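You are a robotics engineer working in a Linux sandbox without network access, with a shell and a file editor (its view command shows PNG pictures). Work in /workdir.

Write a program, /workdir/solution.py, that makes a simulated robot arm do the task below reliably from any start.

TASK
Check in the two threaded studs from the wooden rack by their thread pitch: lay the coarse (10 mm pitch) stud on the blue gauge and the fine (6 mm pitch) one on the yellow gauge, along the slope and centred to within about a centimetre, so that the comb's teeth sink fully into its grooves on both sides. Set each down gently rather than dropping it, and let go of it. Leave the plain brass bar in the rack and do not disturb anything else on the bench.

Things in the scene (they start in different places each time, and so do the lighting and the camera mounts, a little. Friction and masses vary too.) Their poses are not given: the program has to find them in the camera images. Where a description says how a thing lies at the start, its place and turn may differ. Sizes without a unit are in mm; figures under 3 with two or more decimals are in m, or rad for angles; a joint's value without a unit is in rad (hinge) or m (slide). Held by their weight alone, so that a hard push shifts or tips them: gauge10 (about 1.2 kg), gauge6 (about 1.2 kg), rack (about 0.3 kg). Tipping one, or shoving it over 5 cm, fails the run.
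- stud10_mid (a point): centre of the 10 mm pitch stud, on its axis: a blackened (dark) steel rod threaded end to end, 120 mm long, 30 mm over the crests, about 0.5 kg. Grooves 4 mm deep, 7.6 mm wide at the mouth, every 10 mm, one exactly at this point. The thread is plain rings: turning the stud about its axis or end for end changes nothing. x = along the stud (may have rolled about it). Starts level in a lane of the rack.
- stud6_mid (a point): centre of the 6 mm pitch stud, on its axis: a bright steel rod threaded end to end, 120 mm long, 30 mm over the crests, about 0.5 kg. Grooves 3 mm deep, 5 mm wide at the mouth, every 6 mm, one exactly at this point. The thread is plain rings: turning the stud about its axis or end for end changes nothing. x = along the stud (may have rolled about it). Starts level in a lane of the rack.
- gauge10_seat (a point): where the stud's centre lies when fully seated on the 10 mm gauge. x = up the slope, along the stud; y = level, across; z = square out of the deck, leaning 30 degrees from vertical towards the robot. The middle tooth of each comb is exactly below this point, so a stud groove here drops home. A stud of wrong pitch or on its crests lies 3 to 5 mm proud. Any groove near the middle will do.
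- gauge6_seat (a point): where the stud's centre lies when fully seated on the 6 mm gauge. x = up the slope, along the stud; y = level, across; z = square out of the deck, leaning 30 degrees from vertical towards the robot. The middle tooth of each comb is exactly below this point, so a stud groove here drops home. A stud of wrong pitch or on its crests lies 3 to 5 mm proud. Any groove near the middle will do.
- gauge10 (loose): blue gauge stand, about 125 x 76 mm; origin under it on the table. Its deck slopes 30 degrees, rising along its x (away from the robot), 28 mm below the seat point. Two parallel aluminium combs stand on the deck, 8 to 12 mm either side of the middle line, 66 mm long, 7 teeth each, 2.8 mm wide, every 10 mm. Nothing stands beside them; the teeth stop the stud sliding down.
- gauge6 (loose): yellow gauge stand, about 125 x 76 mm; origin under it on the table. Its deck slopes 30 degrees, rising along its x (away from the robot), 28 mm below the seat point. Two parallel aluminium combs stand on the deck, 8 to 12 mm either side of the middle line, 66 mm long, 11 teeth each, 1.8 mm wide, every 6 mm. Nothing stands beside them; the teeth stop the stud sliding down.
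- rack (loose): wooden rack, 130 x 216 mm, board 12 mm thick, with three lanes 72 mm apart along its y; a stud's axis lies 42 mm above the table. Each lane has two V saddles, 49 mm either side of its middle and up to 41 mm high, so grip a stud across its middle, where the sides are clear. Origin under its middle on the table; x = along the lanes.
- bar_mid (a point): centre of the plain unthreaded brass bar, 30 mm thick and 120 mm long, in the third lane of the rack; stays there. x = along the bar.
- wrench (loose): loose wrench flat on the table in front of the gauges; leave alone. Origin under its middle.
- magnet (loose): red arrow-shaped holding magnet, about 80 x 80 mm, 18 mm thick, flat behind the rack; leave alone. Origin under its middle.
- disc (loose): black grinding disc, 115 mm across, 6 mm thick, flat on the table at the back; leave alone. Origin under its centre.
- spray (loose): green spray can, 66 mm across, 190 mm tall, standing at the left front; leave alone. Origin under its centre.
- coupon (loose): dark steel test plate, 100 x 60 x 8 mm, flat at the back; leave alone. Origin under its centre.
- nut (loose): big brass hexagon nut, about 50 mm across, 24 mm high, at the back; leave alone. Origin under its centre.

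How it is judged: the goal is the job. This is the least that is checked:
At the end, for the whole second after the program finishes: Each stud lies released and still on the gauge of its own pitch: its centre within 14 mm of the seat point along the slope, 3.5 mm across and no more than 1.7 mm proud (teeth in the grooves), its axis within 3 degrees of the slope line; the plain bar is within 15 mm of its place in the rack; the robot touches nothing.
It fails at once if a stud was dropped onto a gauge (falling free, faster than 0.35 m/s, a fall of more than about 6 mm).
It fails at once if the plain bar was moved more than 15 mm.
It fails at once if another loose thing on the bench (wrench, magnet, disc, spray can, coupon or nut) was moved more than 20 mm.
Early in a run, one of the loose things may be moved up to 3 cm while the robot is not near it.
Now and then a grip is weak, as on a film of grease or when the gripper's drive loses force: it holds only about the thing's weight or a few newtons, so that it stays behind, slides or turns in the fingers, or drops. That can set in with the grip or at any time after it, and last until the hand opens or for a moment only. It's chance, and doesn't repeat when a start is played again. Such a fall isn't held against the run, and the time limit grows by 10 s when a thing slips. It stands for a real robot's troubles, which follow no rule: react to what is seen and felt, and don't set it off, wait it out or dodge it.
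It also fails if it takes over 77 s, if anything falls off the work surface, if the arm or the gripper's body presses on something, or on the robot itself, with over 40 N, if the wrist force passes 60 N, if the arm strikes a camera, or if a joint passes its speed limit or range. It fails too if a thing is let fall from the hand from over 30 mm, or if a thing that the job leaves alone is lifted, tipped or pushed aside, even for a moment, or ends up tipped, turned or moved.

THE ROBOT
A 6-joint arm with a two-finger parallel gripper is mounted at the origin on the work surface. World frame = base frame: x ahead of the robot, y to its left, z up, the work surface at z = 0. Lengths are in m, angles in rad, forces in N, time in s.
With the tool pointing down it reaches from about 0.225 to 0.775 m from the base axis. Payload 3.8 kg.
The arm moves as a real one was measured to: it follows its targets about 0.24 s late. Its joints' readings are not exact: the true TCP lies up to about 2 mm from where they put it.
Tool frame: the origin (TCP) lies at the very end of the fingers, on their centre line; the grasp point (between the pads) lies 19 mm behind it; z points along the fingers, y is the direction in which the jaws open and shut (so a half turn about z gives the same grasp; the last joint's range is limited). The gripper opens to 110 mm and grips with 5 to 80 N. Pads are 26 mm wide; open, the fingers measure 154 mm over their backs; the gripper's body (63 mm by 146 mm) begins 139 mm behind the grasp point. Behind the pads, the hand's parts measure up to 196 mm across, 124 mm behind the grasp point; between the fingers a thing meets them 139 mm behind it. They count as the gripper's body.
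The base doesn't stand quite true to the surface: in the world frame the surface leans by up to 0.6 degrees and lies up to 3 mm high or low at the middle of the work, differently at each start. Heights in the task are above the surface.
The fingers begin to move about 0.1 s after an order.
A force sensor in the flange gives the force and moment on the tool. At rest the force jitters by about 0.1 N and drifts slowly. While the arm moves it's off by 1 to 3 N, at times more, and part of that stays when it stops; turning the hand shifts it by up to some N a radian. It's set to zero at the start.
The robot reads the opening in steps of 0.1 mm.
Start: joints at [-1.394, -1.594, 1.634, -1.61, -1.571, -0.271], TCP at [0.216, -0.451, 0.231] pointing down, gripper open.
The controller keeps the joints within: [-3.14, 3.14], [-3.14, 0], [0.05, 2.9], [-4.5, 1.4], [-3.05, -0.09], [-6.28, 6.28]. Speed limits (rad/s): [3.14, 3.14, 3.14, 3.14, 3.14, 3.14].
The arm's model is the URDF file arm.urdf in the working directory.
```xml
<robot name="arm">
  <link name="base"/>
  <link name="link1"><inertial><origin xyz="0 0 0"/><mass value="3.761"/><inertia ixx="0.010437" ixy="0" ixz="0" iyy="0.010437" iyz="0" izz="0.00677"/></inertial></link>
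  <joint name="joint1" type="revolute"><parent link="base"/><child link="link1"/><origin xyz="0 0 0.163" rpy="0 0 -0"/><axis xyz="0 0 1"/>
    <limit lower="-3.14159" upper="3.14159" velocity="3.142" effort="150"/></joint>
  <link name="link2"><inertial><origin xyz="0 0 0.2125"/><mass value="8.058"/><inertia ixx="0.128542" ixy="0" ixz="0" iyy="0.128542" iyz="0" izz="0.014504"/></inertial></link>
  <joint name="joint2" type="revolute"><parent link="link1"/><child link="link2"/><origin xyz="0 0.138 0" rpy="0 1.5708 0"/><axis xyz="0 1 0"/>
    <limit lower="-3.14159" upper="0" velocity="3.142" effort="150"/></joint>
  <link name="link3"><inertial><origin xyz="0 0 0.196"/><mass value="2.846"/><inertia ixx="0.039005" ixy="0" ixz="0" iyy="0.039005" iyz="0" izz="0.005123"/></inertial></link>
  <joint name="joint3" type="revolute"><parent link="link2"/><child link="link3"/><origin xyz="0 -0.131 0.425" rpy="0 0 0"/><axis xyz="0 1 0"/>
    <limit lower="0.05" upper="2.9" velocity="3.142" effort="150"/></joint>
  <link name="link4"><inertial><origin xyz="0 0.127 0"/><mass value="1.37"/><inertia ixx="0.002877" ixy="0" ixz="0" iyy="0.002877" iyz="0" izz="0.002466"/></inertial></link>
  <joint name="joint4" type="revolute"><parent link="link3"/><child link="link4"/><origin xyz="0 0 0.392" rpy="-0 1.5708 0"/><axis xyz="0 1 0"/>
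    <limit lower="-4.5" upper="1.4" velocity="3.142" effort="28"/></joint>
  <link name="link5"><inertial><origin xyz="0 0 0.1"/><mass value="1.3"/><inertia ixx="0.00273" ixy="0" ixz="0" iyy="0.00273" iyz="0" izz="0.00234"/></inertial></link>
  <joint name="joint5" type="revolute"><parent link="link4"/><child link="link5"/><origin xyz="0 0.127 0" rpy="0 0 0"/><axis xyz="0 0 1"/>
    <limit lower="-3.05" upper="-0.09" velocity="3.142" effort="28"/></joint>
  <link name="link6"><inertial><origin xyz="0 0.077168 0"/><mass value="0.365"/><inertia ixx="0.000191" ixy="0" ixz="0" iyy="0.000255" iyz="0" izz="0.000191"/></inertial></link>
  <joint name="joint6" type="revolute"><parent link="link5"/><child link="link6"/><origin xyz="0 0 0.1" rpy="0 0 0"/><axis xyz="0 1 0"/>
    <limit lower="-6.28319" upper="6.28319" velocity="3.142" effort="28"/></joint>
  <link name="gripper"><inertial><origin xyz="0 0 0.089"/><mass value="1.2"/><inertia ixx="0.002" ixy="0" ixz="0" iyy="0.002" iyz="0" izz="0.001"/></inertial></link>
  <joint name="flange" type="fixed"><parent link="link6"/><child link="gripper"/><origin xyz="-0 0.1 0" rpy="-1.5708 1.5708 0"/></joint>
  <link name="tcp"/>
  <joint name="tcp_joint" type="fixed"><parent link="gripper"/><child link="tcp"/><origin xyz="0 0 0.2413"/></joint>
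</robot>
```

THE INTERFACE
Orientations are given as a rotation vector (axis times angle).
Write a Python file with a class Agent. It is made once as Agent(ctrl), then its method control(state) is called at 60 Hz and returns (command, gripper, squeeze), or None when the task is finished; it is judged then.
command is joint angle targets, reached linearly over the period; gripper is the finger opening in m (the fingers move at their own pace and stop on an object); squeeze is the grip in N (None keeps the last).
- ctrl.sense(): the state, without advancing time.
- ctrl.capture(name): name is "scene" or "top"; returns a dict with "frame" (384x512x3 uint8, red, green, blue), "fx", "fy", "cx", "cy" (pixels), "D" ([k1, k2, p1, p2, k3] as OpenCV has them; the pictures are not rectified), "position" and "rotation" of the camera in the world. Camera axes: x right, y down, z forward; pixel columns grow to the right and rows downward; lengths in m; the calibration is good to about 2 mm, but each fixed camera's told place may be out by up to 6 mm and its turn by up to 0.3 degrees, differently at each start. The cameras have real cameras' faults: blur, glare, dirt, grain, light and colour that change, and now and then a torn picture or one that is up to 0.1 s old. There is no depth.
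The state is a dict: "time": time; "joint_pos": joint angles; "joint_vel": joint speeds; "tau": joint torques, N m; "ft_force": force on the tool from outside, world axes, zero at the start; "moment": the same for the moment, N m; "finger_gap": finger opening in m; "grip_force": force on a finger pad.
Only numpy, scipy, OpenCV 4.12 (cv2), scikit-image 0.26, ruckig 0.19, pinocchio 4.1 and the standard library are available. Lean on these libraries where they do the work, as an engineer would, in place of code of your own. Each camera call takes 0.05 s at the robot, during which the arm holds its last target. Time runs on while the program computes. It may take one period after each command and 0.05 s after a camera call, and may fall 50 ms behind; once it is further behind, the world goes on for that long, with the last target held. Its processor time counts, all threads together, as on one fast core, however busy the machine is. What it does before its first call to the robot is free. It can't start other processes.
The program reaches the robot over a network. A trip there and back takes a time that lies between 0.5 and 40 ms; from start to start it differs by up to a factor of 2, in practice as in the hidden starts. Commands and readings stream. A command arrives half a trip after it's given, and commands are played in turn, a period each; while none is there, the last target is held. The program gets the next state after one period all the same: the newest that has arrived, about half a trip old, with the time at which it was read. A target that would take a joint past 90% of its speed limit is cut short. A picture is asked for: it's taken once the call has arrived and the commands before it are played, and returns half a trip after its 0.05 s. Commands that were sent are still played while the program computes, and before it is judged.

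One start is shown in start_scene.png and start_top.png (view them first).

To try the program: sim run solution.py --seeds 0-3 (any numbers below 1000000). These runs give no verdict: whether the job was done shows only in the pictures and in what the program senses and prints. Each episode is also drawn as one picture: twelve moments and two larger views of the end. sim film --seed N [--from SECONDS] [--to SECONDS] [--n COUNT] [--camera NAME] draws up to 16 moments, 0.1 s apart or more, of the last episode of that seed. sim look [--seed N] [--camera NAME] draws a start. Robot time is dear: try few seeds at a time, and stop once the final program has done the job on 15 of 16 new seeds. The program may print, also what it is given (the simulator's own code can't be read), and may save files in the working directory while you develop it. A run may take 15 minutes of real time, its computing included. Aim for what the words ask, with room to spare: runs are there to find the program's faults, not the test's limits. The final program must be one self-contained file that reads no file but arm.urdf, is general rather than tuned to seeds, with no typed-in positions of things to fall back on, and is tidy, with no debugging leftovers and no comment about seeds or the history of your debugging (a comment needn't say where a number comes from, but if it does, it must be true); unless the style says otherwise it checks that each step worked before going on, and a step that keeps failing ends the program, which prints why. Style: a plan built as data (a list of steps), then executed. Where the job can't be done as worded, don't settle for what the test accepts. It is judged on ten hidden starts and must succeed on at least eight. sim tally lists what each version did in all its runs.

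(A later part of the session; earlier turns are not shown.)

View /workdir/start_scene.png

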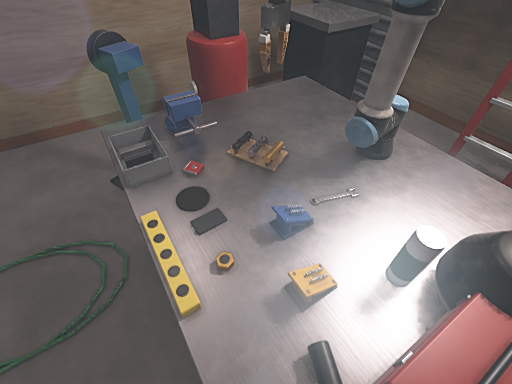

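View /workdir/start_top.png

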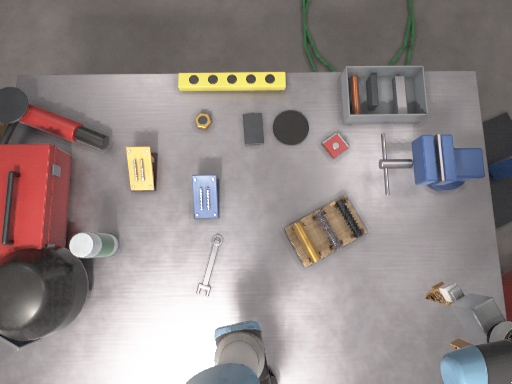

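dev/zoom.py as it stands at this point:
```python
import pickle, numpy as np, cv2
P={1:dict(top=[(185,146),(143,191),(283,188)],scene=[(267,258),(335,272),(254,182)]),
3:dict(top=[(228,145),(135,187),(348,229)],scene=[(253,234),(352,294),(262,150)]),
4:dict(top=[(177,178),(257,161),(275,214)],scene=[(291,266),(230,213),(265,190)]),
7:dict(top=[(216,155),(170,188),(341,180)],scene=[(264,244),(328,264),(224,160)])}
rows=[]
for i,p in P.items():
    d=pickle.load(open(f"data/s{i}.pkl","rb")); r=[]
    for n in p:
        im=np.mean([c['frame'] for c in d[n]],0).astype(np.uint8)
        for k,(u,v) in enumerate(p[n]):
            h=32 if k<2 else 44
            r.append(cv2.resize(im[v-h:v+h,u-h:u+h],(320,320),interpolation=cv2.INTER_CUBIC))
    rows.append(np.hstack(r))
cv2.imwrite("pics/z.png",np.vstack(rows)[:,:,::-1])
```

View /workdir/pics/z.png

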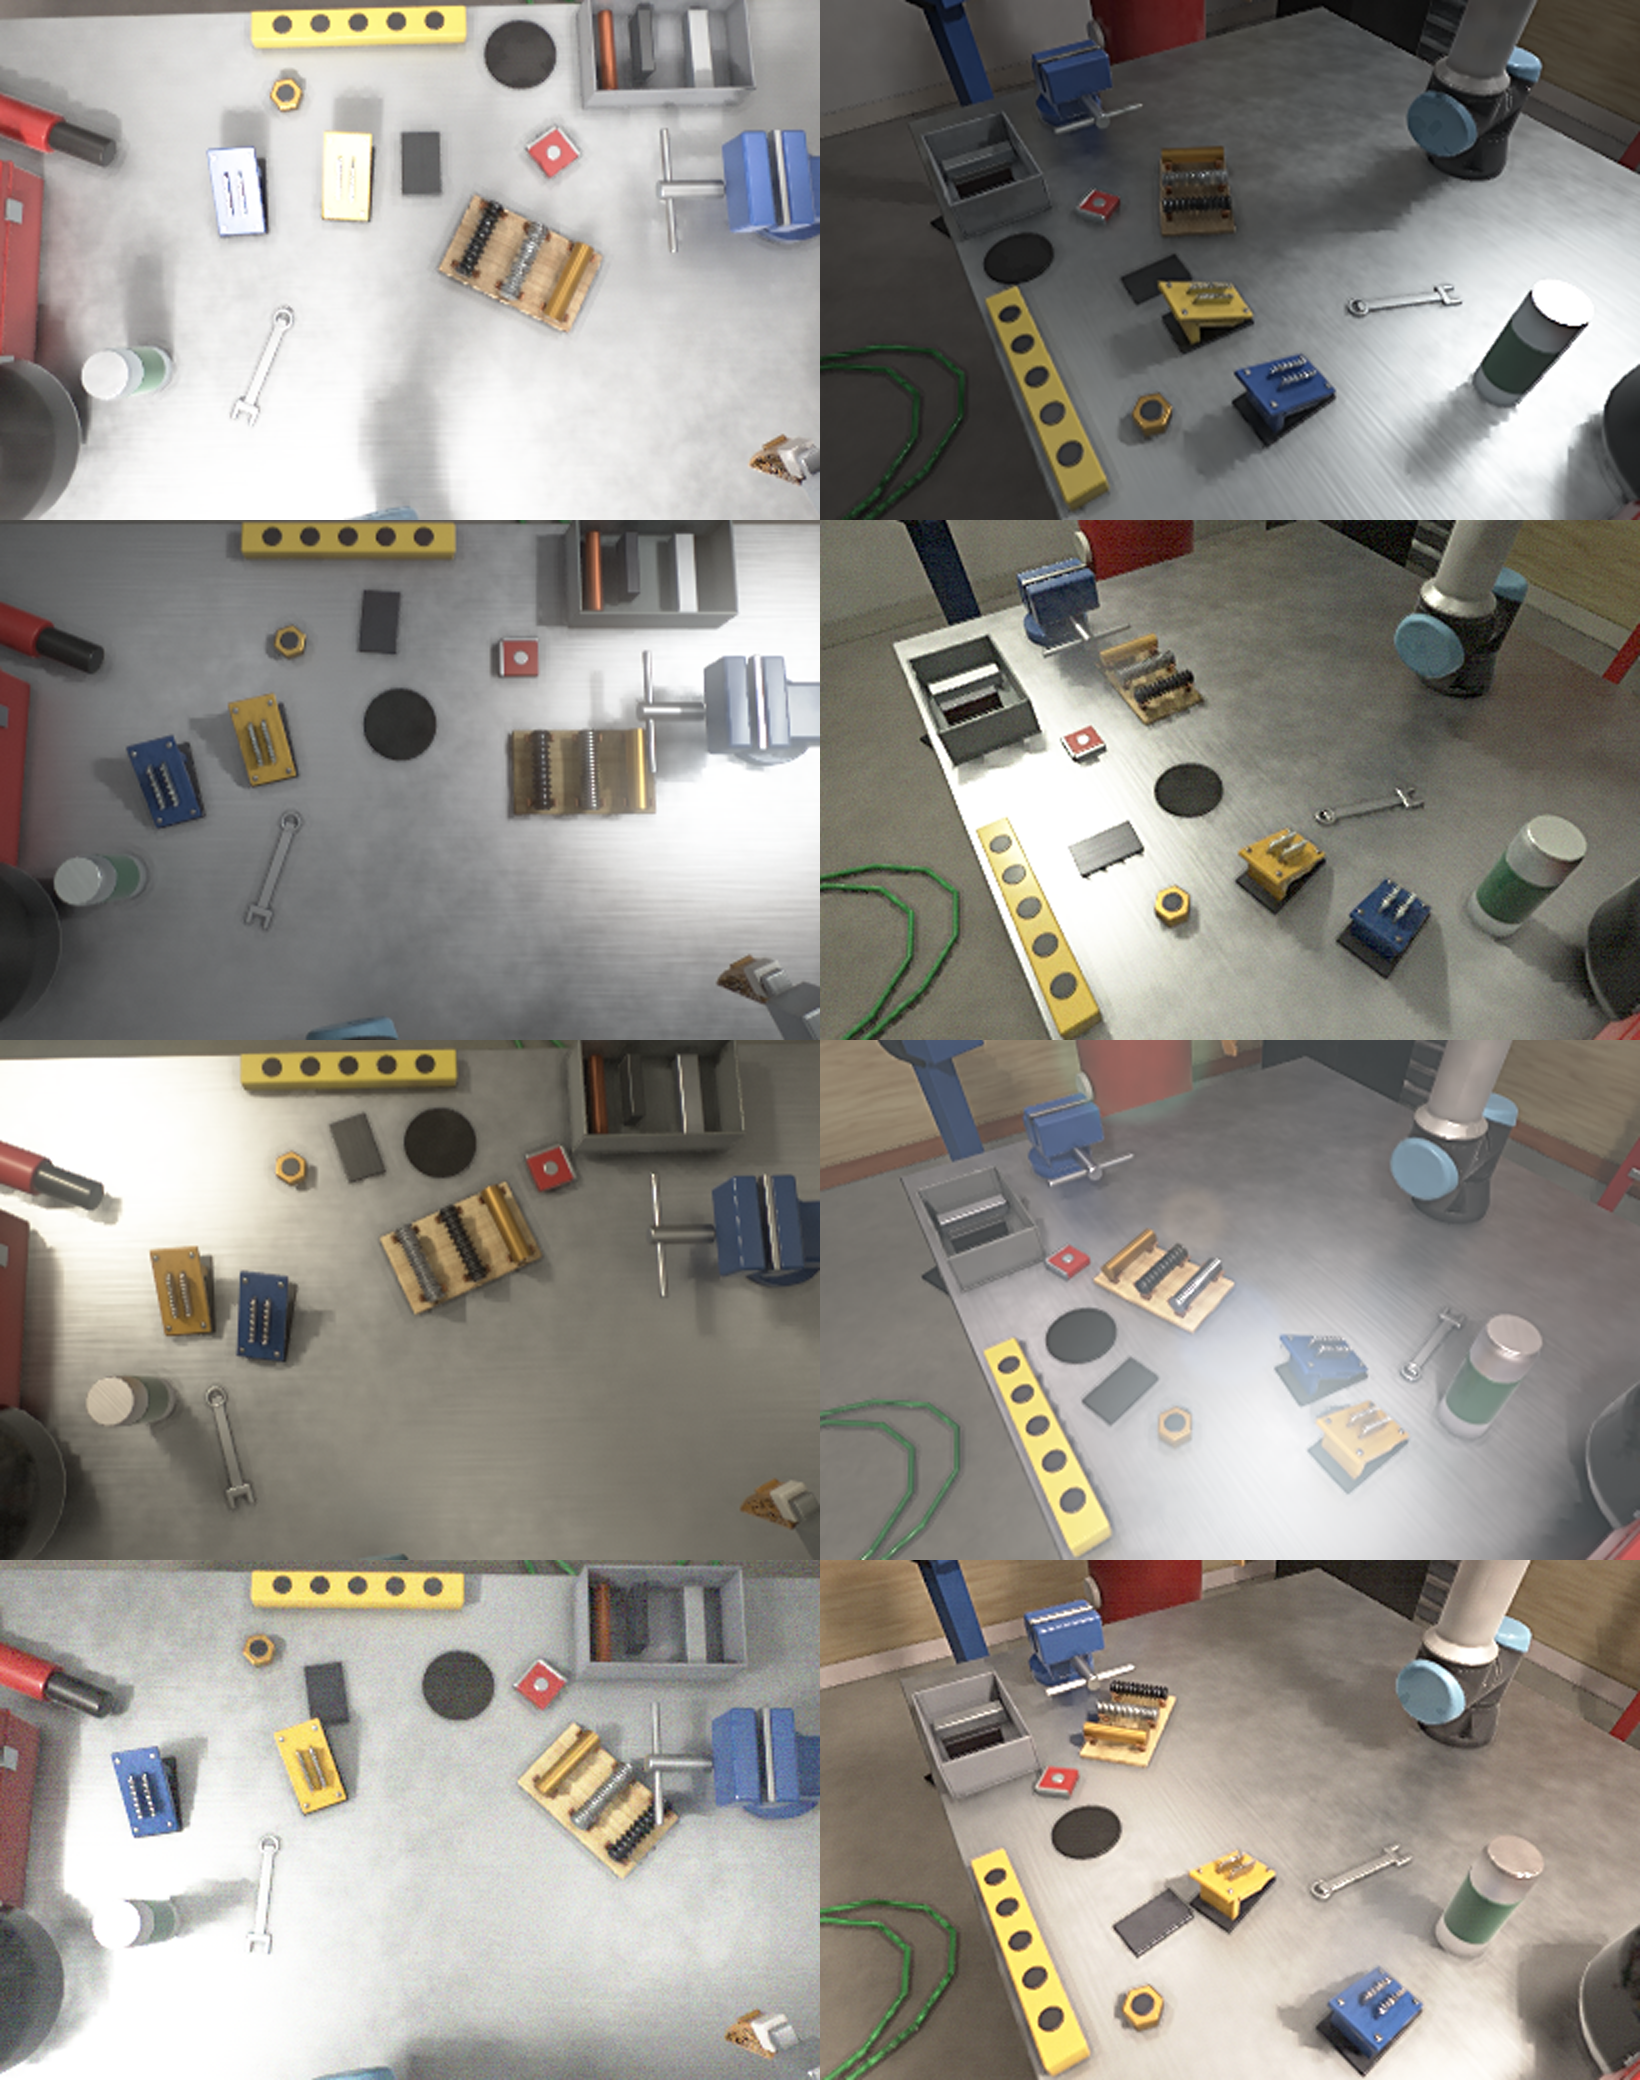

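```bash
cd /workdir; cat > dev/p1_vision.py <<'E'
"""Check two threaded studs in on the gauges of their pitch.

The cameras find things to a few millimetres, by fitting simple solid models to both
pictures. Light touches with the fingers do the rest. The job itself is PLAN, at the end.
"""
import itertools
from collections import deque
from dataclasses import dataclass

import cv2
import numpy as np
import pinocchio as pin
from scipy.optimize import least_squares
from scipy.spatial.transform import Rotation

cv2.setNumThreads(1)

MM = 1e-3
DT = 1 / 60
X, Y, Z = np.eye(3)

STUD_RADIUS, STUD_LENGTH = 15 * MM, 120 * MM
LANE_SPACING, LANE_HEIGHT, BOARD_HEIGHT = 72 * MM, 42 * MM, 12 * MM
SLOPE = np.radians(30)
DECK_HEIGHT = 50 * MM          # middle of the deck above the table
SEAT_HEIGHT = 28 * MM          # seated stud's axis above the deck
COMBS_WIDTH = 24 * MM          # over the outer faces of the two combs
CAN_RADIUS, CAN_HEIGHT = 33 * MM, 190 * MM


class StepFailed(Exception):
    """A step did not achieve what it was for; the message says why."""


def turn(axis, angle):
    return pin.exp3(axis * angle)


# ---------------------------------------------------------------- pictures

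class View:
    """One camera's picture (the median of several), balanced so that the bench is grey."""

    def __init__(self, shots):
        shot = shots[0]
        self.K = np.array([[shot["fx"], 0, shot["cx"]], [0, shot["fy"], shot["cy"]], [0, 0, 1]])
        self.D = np.array(shot["D"], float)
        self.R = Rotation.from_rotvec(shot["rotation"]).as_matrix()
        self.position = np.array(shot["position"], float)
        frames = np.array([s["frame"] for s in shots])
        # Leaving out each pixel's extremes removes a torn frame.
        image = (frames.sum(0, dtype=np.float32) - frames.max(0) - frames.min(0)) / (len(shots) - 2)
        bench = self.sample(image, BENCH_GRID[::4, ::4]).reshape(-1, 3)
        bench = bench[(bench.max(1) < 240) & (bench.min(1) > 15)]
        self.image = image / np.median(bench / bench.mean(1, keepdims=True), 0)
        red, green, blue = cv2.split(self.image)
        self.grey = (red + green + blue) / 3
        self.features = np.dstack([(red + green) / 2 - blue, red - green, 0.3 * self.grey])
        self.yellow = np.clip(self.features[..., 0] / (self.grey + 20) / 0.3, -1, 1)
        self.green = np.clip((green - np.maximum(red, blue)) / (self.grey + 20) / 0.1, 0, 1)

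    def project(self, points):
        local = (points - self.position) @ self.R
        ray = local[..., :2] / local[..., 2:]
        r2 = (ray ** 2).sum(-1, keepdims=True)
        return ray * (1 + self.D[0] * r2 + self.D[1] * r2 ** 2) * self.K.diagonal()[:2] + self.K[:2, 2]

    def sample(self, channel, grid):
        """The values of an image channel at a 2-D array of world points."""
        return cv2.remap(channel, self.project(grid).astype(np.float32), None, cv2.INTER_LINEAR)


GRID_STEP = 5 * MM
BENCH_GRID = np.stack(np.meshgrid(np.arange(0.08, 0.93, GRID_STEP), np.arange(-0.62, 0.66, GRID_STEP),
                                  [0.0], indexing="ij"), -1)[:, :, 0]


def search(views, channels, inside, outside, yaws, avoid=None):
    """Coarse (x, y, yaw) at which `inside` points show the colour and `outside` points do not."""
    margin = 30
    points = np.vstack([inside, outside])
    weights = np.r_[np.full(len(inside), 1 / len(inside)), np.full(len(outside), -1 / len(outside))]
    levels = np.round(points[:, 2], 2)
    maps = {z: sum(v.sample(c, BENCH_GRID + z * Z) for v, c in zip(views, channels)) / len(views)
            for z in set(levels)}
    places = BENCH_GRID[margin:-margin, margin:-margin, :2]
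    rows, cols = places.shape[:2]
    best = (-np.inf, None)
    blocked = avoid(places) if avoid else np.zeros((rows, cols), bool)
    for yaw in yaws:
        cells = np.round(points @ turn(Z, yaw).T / GRID_STEP).astype(int) + margin
        score = sum(float(w) * maps[z][i:i + rows, j:j + cols]
                    for (i, j, _), z, w in zip(cells, levels, weights))
        score[blocked] = -1
        at = np.unravel_index(score.argmax(), score.shape)
        if score[at] > best[0]:
            best = (score[at], np.r_[places[at], yaw])
    return best


def coverage(corners, pixels):
    """How much of each pixel the convex hull of `corners` covers, edges blurred."""
    hull = corners[cv2.convexHull(corners.astype(np.float32), returnPoints=False)[:, 0]]
    edge = np.concatenate([hull[1:], hull[:1]]) - hull
    normal = edge[:, ::-1] * [1, -1] / (np.hypot(*edge.T)[:, None] + 1e-12)
    distance = (normal @ pixels - (normal * hull).sum(1)[:, None]).max(0)
    return 0.5 - 0.5 * np.tanh(distance / 0.9)


class Patch:
    """The pixels round a model, to be explained by one flat colour for each of its layers.

    A model is a list of layers, back to front; a layer is a list of convex point sets.
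    """

    def __init__(self, view, model):
        self.view = view
        corners = view.project(np.vstack([part for layer in model for part in layer]))
        mask = np.zeros(view.grey.shape, np.uint8)
        cv2.fillConvexPoly(mask, cv2.convexHull(corners.round().astype(np.int32)), 1)
        rows, cols = np.nonzero(cv2.dilate(mask, np.ones((9, 9), np.uint8)))
        if len(rows) < 50:
            raise StepFailed("a thing is out of a camera's sight")
        self.pixels = np.array([cols, rows], float)
        self.ramp = (self.pixels - self.pixels.mean(1, keepdims=True)) / 20
        self.values = view.features[rows, cols].astype(float)
        self.spread = np.linalg.norm(self.values - self.values.mean(0))

    def explain(self, model):
        """The residual (of norm 1 if the model explains nothing) and the layers' colours."""
        free, shares = 1.0, []
        for layer in reversed(model):
            share = np.minimum(1, sum(coverage(self.view.project(p), self.pixels) for p in layer))
            shares.insert(0, share * free)
            free = free * (1 - share)
        basis = np.vstack([*shares, free, free * self.ramp])
        colours = np.linalg.solve(basis @ basis.T + 1e-3 * np.eye(len(basis)), basis @ self.values)
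        return (basis.T @ colours - self.values).ravel() / self.spread, colours


@dataclass
class Fit:
    pose: np.ndarray      # x, y, yaw and whatever else the model takes
    misfit: float         # share of the patch's variance left unexplained
    colours: np.ndarray


def fit(view, model, pose, rounds=2):
    for _ in range(rounds):
        patch, start = Patch(view, model(pose)), pose
        unit = np.full(len(pose), 4 * MM)
        unit[2] = 0.06
        result = least_squares(lambda d: patch.explain(model(start + d * unit))[0],
                               np.zeros(len(pose)), max_nfev=8, ftol=2e-3)
        pose = start + result.x * unit
    return Fit(pose, 2 * result.cost, patch.explain(model(pose))[1])


def fuse(views, fits, height):
    """Position and yaw of a model's point at `height`, from each camera's fit and the table."""
    information = np.outer(Z, Z) / (2.5 * MM) ** 2
    total = information @ (height * Z)
    for view, found in zip(views, fits):
        point = np.r_[found.pose[:2], height]
        ray = (point - view.position) / np.linalg.norm(point - view.position)
        across = (np.eye(3) - np.outer(ray, ray)) / (3.5 * MM) ** 2
        information, total = information + across, total + across @ point
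    # A camera that looks straight down judges the turn best.
    weights = [v.R[2, 2] ** 4 / f.misfit for v, f in zip(views, fits)]
    return np.linalg.solve(information, total), np.average([f.pose[2] for f in fits], weights=weights)


# ---------------------------------------------------------------- models of the things

def lattice(xs, ys, zs):
    """All combinations of the coordinates, given in mm."""
    return np.array(list(itertools.product(xs, ys, zs)), float) * MM


def on_deck(points):
    return points @ turn(Y, -SLOPE).T + DECK_HEIGHT * Z


def placed(model, pose):
    rotation = turn(Z, pose[2])
    return [[part @ rotation.T + [pose[0], pose[1], 0] for part in layer] for layer in model]


CIRCLE = np.array([[np.cos(a), np.sin(a), 0] for a in np.arange(12) * np.pi / 6])
ROD = np.vstack([CIRCLE[:, ::-1] * (STUD_RADIUS - MM / 2) + end * STUD_LENGTH / 2 * X for end in (-1, 1)])
GAUGE = [
    [lattice([-58, 61], [-37, 37], [0, 9])],                                   # foot
    [lattice([29, 42], [-33, 33], [9, 62])],                                   # leg
    [on_deck(lattice([-65, 65], [-33.5, 33.5], [-10, 0]))],                    # deck's edges
    [on_deck(lattice([-65, 65], [-33.5, 33.5], [0]))],                         # deck
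    [on_deck(CIRCLE[::2] * 4 * MM + at) for at in lattice([-56, 56], [-26, 26], [1])],  # screws
    [on_deck(lattice([-33, 33], [8 * side, 12 * side], [0, 21])) for side in (-1, 1)],  # combs
]
BOARD = lattice([-65, 65], [-108, 108], [0, 12])
SADDLES = [lattice([-4, 4], [-20, 20], [12, 36]) + at for at in lattice([-49, 49], [-72, 0, 72], [0])]


def gauge_model(pose):
    return placed(GAUGE, pose)


def lane_point(lane, along):
    return np.array([along, (lane - 1) * LANE_SPACING, LANE_HEIGHT])


def rack_model(pose, lanes=(0, 1, 2)):
    """The rack with a rod in each of `lanes`; pose[3:] are the rods' shifts along them."""
    rods = [[ROD + lane_point(lane, along)] for lane, along in zip(lanes, pose[3:])]
    return placed([[BOARD], SADDLES, *rods], pose)


def find_rack(views):
    inside = lattice(range(-55, 56, 22), [-100, -42, -30, 30, 42, 100], [12])
    outside = np.vstack([lattice([-80, 80], range(-100, 101, 25), [12]),
                         lattice(range(-50, 51, 25), [-122, 122], [12]),
                         lattice(range(-45, 46, 30), [-72, 0, 72], [50])])
    score, pose = search(views, [np.maximum(v.yellow, 0) for v in views], inside, outside,
                         np.radians(np.arange(-90, 90, 5)))
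    if score < 0.15:
        raise StepFailed("the rack is not in the pictures")
    return np.r_[pose, 0, 0, 0]


def find_gauge(views, hue, rack_pose):
    """Coarse pose of the yellow (hue +1) or blue (hue -1) gauge."""
    def on_rack(places):
        local = (places - rack_pose[:2]) @ turn(Z, rack_pose[2])[:2, :2]
        return (np.abs(local) < BOARD.max(0)[:2] + 20 * MM).all(-1)

    inside = np.vstack([lattice([-44, 0, 44], [-26, -20, 20, 26], [0]),
                        lattice([-58, -44, 44, 58], [-12, 0, 12], [0])])
    outside = np.vstack([lattice([-58, -44, 0, 44, 58], [-44, 44], [0]),
                         lattice([-78, 78], range(-24, 25, 12), [0])])
    score, pose = search(views, [np.maximum(hue * v.yellow, 0) for v in views], on_deck(inside),
                         on_deck(outside), np.radians(np.arange(-60, 61, 5)), on_rack)
    if score < 0.2:
        raise StepFailed("a gauge is not in the pictures")
    return pose


def find_can(views):
    """Where the spray can stands, from its green label; None if it is not seen."""
    inside = lattice([-15, 0, 15], [-15, 0, 15], [50, 70])
    outside = CIRCLE * 2.5 * CAN_RADIUS + 60 * MM * Z
    score, pose = search(views, [v.green for v in views], inside, outside, [0.0])
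    if score < 0.1:
        return None

    def model(at):
        bands = [(0, CAN_HEIGHT), (35 * MM, 130 * MM), (130 * MM, CAN_HEIGHT), (CAN_HEIGHT,)]
        return [[np.vstack([CIRCLE * CAN_RADIUS + [at[0], at[1], z] for z in band])] for band in bands]

    return min((fit(v, model, pose, 3) for v in views), key=lambda f: f.misfit).pose[:2]
E
cat > dev/tv.py <<'E'
import sys,glob,pickle,time,re; sys.path.insert(0,'dev')
from p1_vision import *
import p1_vision as P
def tile(v,model,h=40,S=200):
    c=v.project(np.vstack([p for l in model for p in l])).mean(0).astype(int)-h
    im=cv2.getRectSubPix(np.clip(v.image,0,255).astype(np.uint8),(2*h,2*h),tuple(c+h-.5)); im=cv2.resize(im,(S,S),interpolation=2)
    for l in model:
        for p in l: cv2.polylines(im,[cv2.convexHull(((v.project(p)-c+.5)*S/2/h-.5).round().astype(np.int32))],True,(255,0,0),1)
    return im
if __name__=="__main__":
    np.set_printoptions(precision=1,suppress=True,linewidth=200)
    s0=P.search; sc=[]
    def s(*a,**k): r=s0(*a,**k); sc.append(round(float(r[0]),2)); return r
    P.search=s; rows=[]; DZ=[]
    for n in sorted(int(re.findall(r'\d+',f)[0]) for f in glob.glob('data/s*.pkl')):
        d=pickle.load(open(f'data/s{n}.pkl','rb')); t=time.process_time(); sc.clear()
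        V=[View(d[c][:3]) for c in('top','scene')]; T=[]
        r=find_rack(V); F=[fit(v,rack_model,r) for v in V]; U=np.array([1e3,1e3,57.3,1e3,1e3,1e3]); t1=time.process_time()-t
        out=[f"  rack {F[0].pose*U} d{(F[1].pose-F[0].pose)*U} mis {F[0].misfit:.2f} {F[1].misfit:.2f} z {fuse(V,F,.03)[0][2]*1e3-30:.1f} yel {F[0].colours[2:5,0]}{F[1].colours[2:5,0]} lum {F[0].colours[2:5,2]}{F[1].colours[2:5,2]}"]
        T+=[(v,rack_model(f.pose),50) for v,f in zip(V,F)]
        for h in(1,-1):
            g=find_gauge(V,h,r); F=[fit(v,gauge_model,g) for v in V];DZ.append(fuse(V,F,.05)[0][2]*1e3-50)
            out.append(f"  g {F[0].pose*U[:3]} d{(F[1].pose-F[0].pose)*U[:3]} mis {F[0].misfit:.2f} {F[1].misfit:.2f} z {DZ[-1]:.1f}")
            T+=[(v,gauge_model(f.pose),32) for v,f in zip(V,F)]
        c=find_can(V); print(n,sc,c*1e3,'t %.2f %.2f'%(t1,time.process_time()-t)); print(out[0]);print(out[1],out[2])
        T+=[(v,[[CIRCLE*.033+[*c,z]] for z in(0,.19)],45) for v in V]
        if n in(9,11,18,29,31,39,43,54): rows.append(np.hstack([tile(*x,S=240) for x in T]))
    print(np.mean(DZ))
    cv2.imwrite('pics/z.png',np.vstack(rows)[:,:,::-1])
E
export OMP_NUM_THREADS=1 OPENBLAS_NUM_THREADS=1; python3 dev/tv.py
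```

View /workdir/pics/z.png

```text
0 [0.56, 0.78, 0.64, 0.39] [382.8 410. ] t 0.17 0.51
  rack [ 592.4 -255.1   14.3    1.5    0.1    0.9] d[-3.1 -5.2  0.5  1.2 -0.6  1. ] mis 0.17 0.22 z 0.8 yel [ 1.8 60.7  3. ][ 3.1 86.8 -1.7] lum [12.1 31.9 24.3][21.4 53.1 40.7]
  g [582.7 402.9  14. ] d[-10.1  -7.3   0.1] mis 0.10 0.13 z 1.9   g [546.   80.4 -17. ] d[-6.2 -8.  -0.1] mis 0.28 0.19 z 1.6
1 [0.62, 0.76, 0.78, 0.58] [361.4 405.1] t 0.14 0.43
  rack [ 565.6 -112.9    5.5    1.4    3.1   -0.6] d[ 8.5 -2.9 -0.3  2.7 -2.9  2. ] mis 0.15 0.20 z -0.5 yel [ 1.6  1.4 68.3][-0.2 -1.6 69.8] lum [33.3 22.1 37.9][35.8 21.  44.1]
  g [681.8 184.8   4.2] d[ 7.7 -4.9  0.1] mis 0.08 0.06 z -0.2   g [547.1 304.1  15.2] d[ 7.9 -6.3  0.1] mis 0.12 0.08 z -0.3
2 [0.56, 0.78, 0.78, 0.63] [377.8 396.9] t 0.16 0.47
  rack [ 611.8 -242.4  -15.5    0.9    2.     0.6] d[-4.6  5.6 -0.1 -0.1 -3.7 -0.2] mis 0.21 0.21 z -0.2 yel [ 2.1  0.4 68.7][ 0.5 11.6 82. ] lum [24.8 13.9 36.5][42.9 25.3 54.1]
  g [562.7 202.4  -7. ] d[-8.4 -0.  -0.5] mis 0.10 0.10 z 1.0   g [522.2  40.1 -14.2] d[-6.   2.8 -0.4] mis 0.19 0.14 z 0.3
3 [0.44, 0.81, 0.68, 0.67] [357.2 400.1] t 0.16 0.43
  rack [ 418.  -310.6   -1.8   -1.2    0.1   -1.2] d[ 5.1  9.4 -0.5 -0.5  1.2 -1.6] mis 0.18 0.13 z -1.4 yel [ 1.  49.8  3. ][-0.8 81.  -0.2] lum [10.9 26.1 21.8][19.7 40.  42.3]
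  g [664.8  63.1  -3.6] d[ 0.9  4.7 -1.3] mis 0.08 0.14 z -0.7   g [533.  344.    2.8] d[ 2.2  2.3 -0.2] mis 0.25 0.11 z -0.5
4 [0.54, 0.83, 0.79, 0.46] [361.8 378.1] t 0.15 0.47
  rack [492.  -85.1   5.1  -0.5   0.4   1.9] d[  0.1 -10.5   1.    1.    0.3  -0.8] mis 0.08 0.20 z 1.1 yel [65.   1.6  5. ][72.4 -0.2 -2.4] lum [32.3 27.4 16.3][33.8 26.5 14.7]
  g [609.  212.   -3.4] d[ 0.1 -5.8  0.4] mis 0.04 0.11 z 0.6   g [655.8 -36.8 -14.6] d[  2.3 -10.8   0.8] mis 0.09 0.16 z 1.0
5 [0.62, 0.85, 0.87, 0.45] [335.5 364.4] t 0.13 0.41
  rack [ 501.9 -237.     3.9    1.9   -0.8    2.1] d[ 2.8 -5.2  0.3  2.4  2.6 -2. ] mis 0.19 0.26 z 0.2 yel [ 3.5 79.8  6.3][ 0.9 91.4  2.5] lum [36.2 49.4 22.4][36.9 49.5 16.1]
  g [632.6  58.3  -7.6] d[ 1.6 -2.7 -0.7] mis 0.06 0.19 z 0.1   g [653.9 181.8  -7.7] d[-0.6 -4.4 -0.1] mis 0.09 0.21 z 0.6
6 [0.65, 0.81, 0.57, 0.34] [365.2 368.5] t 0.14 0.42
  rack [ 394.4 -307.8  -27.     2.2    2.     0.2] d[ 0.2 -7.1  0.5 -3.9 -2.8  1.4] mis 0.24 0.21 z 0.6 yel [ 1.   2.6 49.7][ 3.6  2.4 44. ] lum [29.1 12.9 25.6][23.2 11.1 21.6]
  g [593.  262.    1.9] d[-1.1 -4.8 -0. ] mis 0.09 0.07 z 0.6   g [614.2  66.2  -4. ] d[ 0.5 -4.5 -0.2] mis 0.38 0.18 z 0.5
7 [0.54, 0.77, 0.72, 0.65] [392.4 397.2] t 0.14 0.46
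  rack [ 604.6 -265.9   15.4   -2.3   -1.7   -1.5] d[-8.3  2.6 -0.  -1.2  1.9 -2.2] mis 0.10 0.18 z 0.5 yel [ 1.6 65.9  4. ][-2.7 48.6  0.9] lum [14.6 34.4 29.1][12.  24.6 25.8]
  g [662.3 122.1  17.3] d[-8.5 -1.1 -1.1] mis 0.06 0.12 z 1.0   g [556.9 261.9  -9.4] d[-9.9 -0.5 -0.7] mis 0.09 0.13 z 1.3
9 [0.62, 0.74, 0.75, 0.5] [372.4 339.2] t 0.16 0.48
  rack [ 580.9 -324.8  -43.2    3.3    1.5   -0.6] d[-6.2  0.2  0.4  0.4  1.4 -0.1] mis 0.24 0.18 z 0.5 yel [ 1.   3.8 74.2][ 2.7  2.  85.6] lum [27.7 42.1 43.3][20.2 41.3 42.3]
  g [617.6 115.6  20.2] d[-8.8 -1.7 -0.5] mis 0.10 0.12 z 1.1   g [574.2 364.7   9.4] d[-10.   -3.1   0.2] mis 0.20 0.13 z 1.5
11 [0.38, 0.84, 0.8, 0.55] [368. 406.] t 0.14 0.43
  rack [ 475.6 -381.1  -19.5   -6.    -7.2   -4.6] d[ -1.1 -19.2  -1.8  -1.9   7.3   6. ] mis 0.52 0.30 z 1.9 yel [-3.7 27.1 20.3][ 1.1 45.3  5.5] lum [57.5 39.5 40.9][34.2 19.8 10.6]
  g [513.  344.4  -4.3] d[ 5.3 -1.2 -0. ] mis 0.12 0.10 z -0.5   g [486.6 142.5 -16. ] d[ 6.9  0.6 -1.3] mis 0.14 0.14 z -0.8
13 [0.6, 0.77, 0.67, 0.56] [360.5 371.4] t 0.17 0.47
  rack [ 559.3 -121.9  -23.     1.6    0.7   -0.1] d[-10.5  -6.7  -0.1  -1.2  -0.7   0.8] mis 0.21 0.16 z 1.7 yel [ 1.1  4.5 55.1][-1.   6.5 84.9] lum [16.4 27.9 32.2][23.7 48.2 56.2]
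  g [618.2 134.   -8.6] d[-11.4  -6.4  -0.6] mis 0.11 0.13 z 1.9   g [535.4 366.7  -8.1] d[-12.8  -8.2  -0.3] mis 0.17 0.09 z 2.4
16 [0.41, 0.67, 0.73, 0.23] [409.1 387.2] t 0.18 0.51
  rack [ 484.8 -260.4   -8.6    0.4   -0.3    0.9] d[ 3.6 10.4 -0.1 -2.9 -0.3 -1.2] mis 0.25 0.32 z -1.4 yel [ 2.2 58.2  0.6][ 2.5 39.3 -2.4] lum [28.4 33.6 13.5][37.6 44.3 36.4]
  g [634.2 127.4  18.4] d[ 3.3 11.8  0.5] mis 0.09 0.14 z -1.7   g [601.8 267.5  -5.3] d[3.7 9.4 0.2] mis 0.18 0.18 z -1.4
18 [0.64, 0.53, 0.72, 0.25] [345.9 384.5] t 0.15 0.44
  rack [ 598.7 -130.3   34.8    1.3    1.    -0.9] d[-0.1  0.9 -0.3  1.1 -1.   2.9] mis 0.09 0.18 z -0.1 yel [ 2.8  6.7 92.8][ 0.8  0.4 52.1] lum [45.8 23.9 47.3][24.4 12.  27.1]
  g [663.7 105.4   9.9] d[-1.4 -2.2 -0.9] mis 0.41 0.07 z 0.4   g [562.7 323.  -14.4] d[ 2.5  0.6 -0.7] mis 0.06 0.16 z -0.4
29 [0.54, 0.67, 0.59, 0.39] [405.8 346.4] t 0.16 0.44
  rack [ 623.8 -118.8   23.6   -0.5   -0.8   -1.5] d[ 2.  -4.8 -0.   1.  -0.8  1.9] mis 0.14 0.18 z 0.3 yel [53.4  4.9  1.6][48.3 -2.4 -5.6] lum [24.9 12.6 23.8][39.1 31.5 48.4]
  g [555.4 298.1   3.5] d[ 5.4 -1.4 -0.7] mis 0.08 0.09 z -0.5   g [516.2 179.6  -7.5] d[ 4.5 -2.2 -1. ] mis 0.12 0.11 z -0.3
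31 [0.37, 0.8, 0.81, 0.38] [386.9 349.1] t 0.13 0.43
  rack [ 545.2 -237.9   11.1   -0.6    0.8    0. ] d[-2.6 -2.5  0.1  0.4 -1.  -1.7] mis 0.24 0.19 z 0.5 yel [45.4  4.4 -0.2][62.1  1.9 -5.1] lum [25.1 27.5 14.3][31.8 30.5 14.9]
  g [599.   18.4  -3.1] d[-5.6 -4.  -0.9] mis 0.07 0.11 z 1.1   g [642.9 180.   -1. ] d[-6.5 -3.2 -0.5] mis 0.12 0.13 z 1.1
32 [0.43, 0.7, 0.51, 0.51] [388.5 404.2] t 0.15 0.44
  rack [ 602.7 -279.1   15.8   -1.7   -0.1    0.3] d[ -8.6 -13.9  -0.2   2.9  -0.1   0.2] mis 0.28 0.13 z 2.3 yel [-1.2 40.8  1.1][-1.8 77.6  0.5] lum [13.6 25.2 21.8][18.3 39.3 39.6]
  g [581.8 144.9  12.6] d[ -8.3 -11.5  -0.7] mis 0.13 0.11 z 2.2   g [593.5 272.   -5.9] d[ -9.4 -11.   -0.6] mis 0.17 0.09 z 2.3
39 [0.39, 0.64, 0.77, 0.75] [372.  390.4] t 0.16 0.46
  rack [ 505.1 -281.3  -39.3   -1.3   -5.1   -5.9] d[0.2 3.1 0.  2.6 7.3 6.4] mis 0.19 0.22 z -0.3 yel [69.6  2.3 -0.1][62.8  2.   0.7] lum [38.1 20.1 36. ][29.4 10.5 23.2]
  g [548.8  23.5  -1.7] d[-0.2 -0.  -0.6] mis 0.16 0.18 z 0.0   g [590.3 395.5  -6.5] d[-3.  -1.3 -0.3] mis 0.10 0.18 z 0.5
43 [0.66, 0.84, 0.74, 0.46] [364.7 374.5] t 0.15 0.46
  rack [ 599.6 -135.5   18.3    0.5   -0.2    0.5] d[-4.5  2.3 -0.2  3.   0.4  0.1] mis 0.13 0.26 z 0.2 yel [ 1.9 55.5  2.9][ 0.7 64.3 -1.4] lum [20.1 27.4 11.4][25.  35.2 12.8]
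  g [595.5 176.4  -0.1] d[-3.7  0.1 -0.9] mis 0.04 0.06 z 0.4   g [551.8  41.   12. ] d[-3.   1.8 -0. ] mis 0.07 0.35 z 0.1
46 [0.61, 0.7, 0.65, 0.47] [340. 384.] t 0.14 0.43
  rack [ 581.5 -212.5   -4.9    0.3    1.    -0.7] d[ 3.   3.2 -0.3 -0.5 -2.9  1.3] mis 0.08 0.11 z -0.6 yel [ 1.   3.5 43. ][ 4.9  4.7 52.9] lum [20.1 12.  22.1][22.5 11.3 23.7]
  g [633.7 347.3  16.1] d[ 3.5  2.7 -0.2] mis 0.08 0.04 z -0.7   g [623.4   8.8   4.3] d[2.5 2.3 0.1] mis 0.18 0.12 z -0.5
48 [0.55, 0.81, 0.56, 0.38] [379.4 386.7] t 0.15 0.41
  rack [ 517.5 -157.7  -13.1    1.1    1.4   -0.5] d[-1.3  0.9 -0.3 -1.5 -1.5  1.4] mis 0.26 0.27 z 0.0 yel [ 2.9  4.1 60.6][ 3.2  0.8 73.3] lum [33.4 20.3 41.9][33.9 18.7 42.2]
  g [610.2  63.5   4.4] d[-0.7  3.  -1.2] mis 0.11 0.22 z -0.3   g [499.2 311.   10.5] d[-1.9  2.5  0.4] mis 0.18 0.40 z -0.0
53 [0.38, 0.79, 0.78, 0.67] [378.9 375.8] t 0.15 0.42
  rack [ 539.2 -252.9   -0.5    1.2   -1.8   -3.2] d[ 0.  -1.2 -1.2 -1.1  0.2 21.7] mis 0.54 0.61 z 0.1 yel [10.7 11.7 -1. ][ 1.8  7.1 28.3] lum [34.2 22.3 52.1][30.9 18.5 25.3]
  g [579.2 168.7  13.3] d[1.  6.8 0. ] mis 0.07 0.13 z -0.9   g [514.9 313.4  14.9] d[ 0.4  7.6 -0.1] mis 0.10 0.21 z -0.8
54 [0.48, 0.46, 0.42, 0.67] [375.8 369.5] t 0.18 0.51
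  rack [ 533.1 -193.   -27.4    0.1   -0.     0.1] d[-7.2 -3.7 -0.1 -0.8 -0.9 -2.3] mis 0.08 0.12 z 1.1 yel [78.2  5.7  6.1][42.2  3.1  1.8] lum [39.3 41.5 20.8][17.1 19.5  9.3]
  g [ 695.3 -237.6   66.6] d[ 9.8 25.7 -8.3] mis 0.54 0.33 z -3.8   g [643.5 233.9   2.8] d[-7.  -3.4 -0.3] mis 0.32 0.09 z 1.2
0.28556625189783635
```

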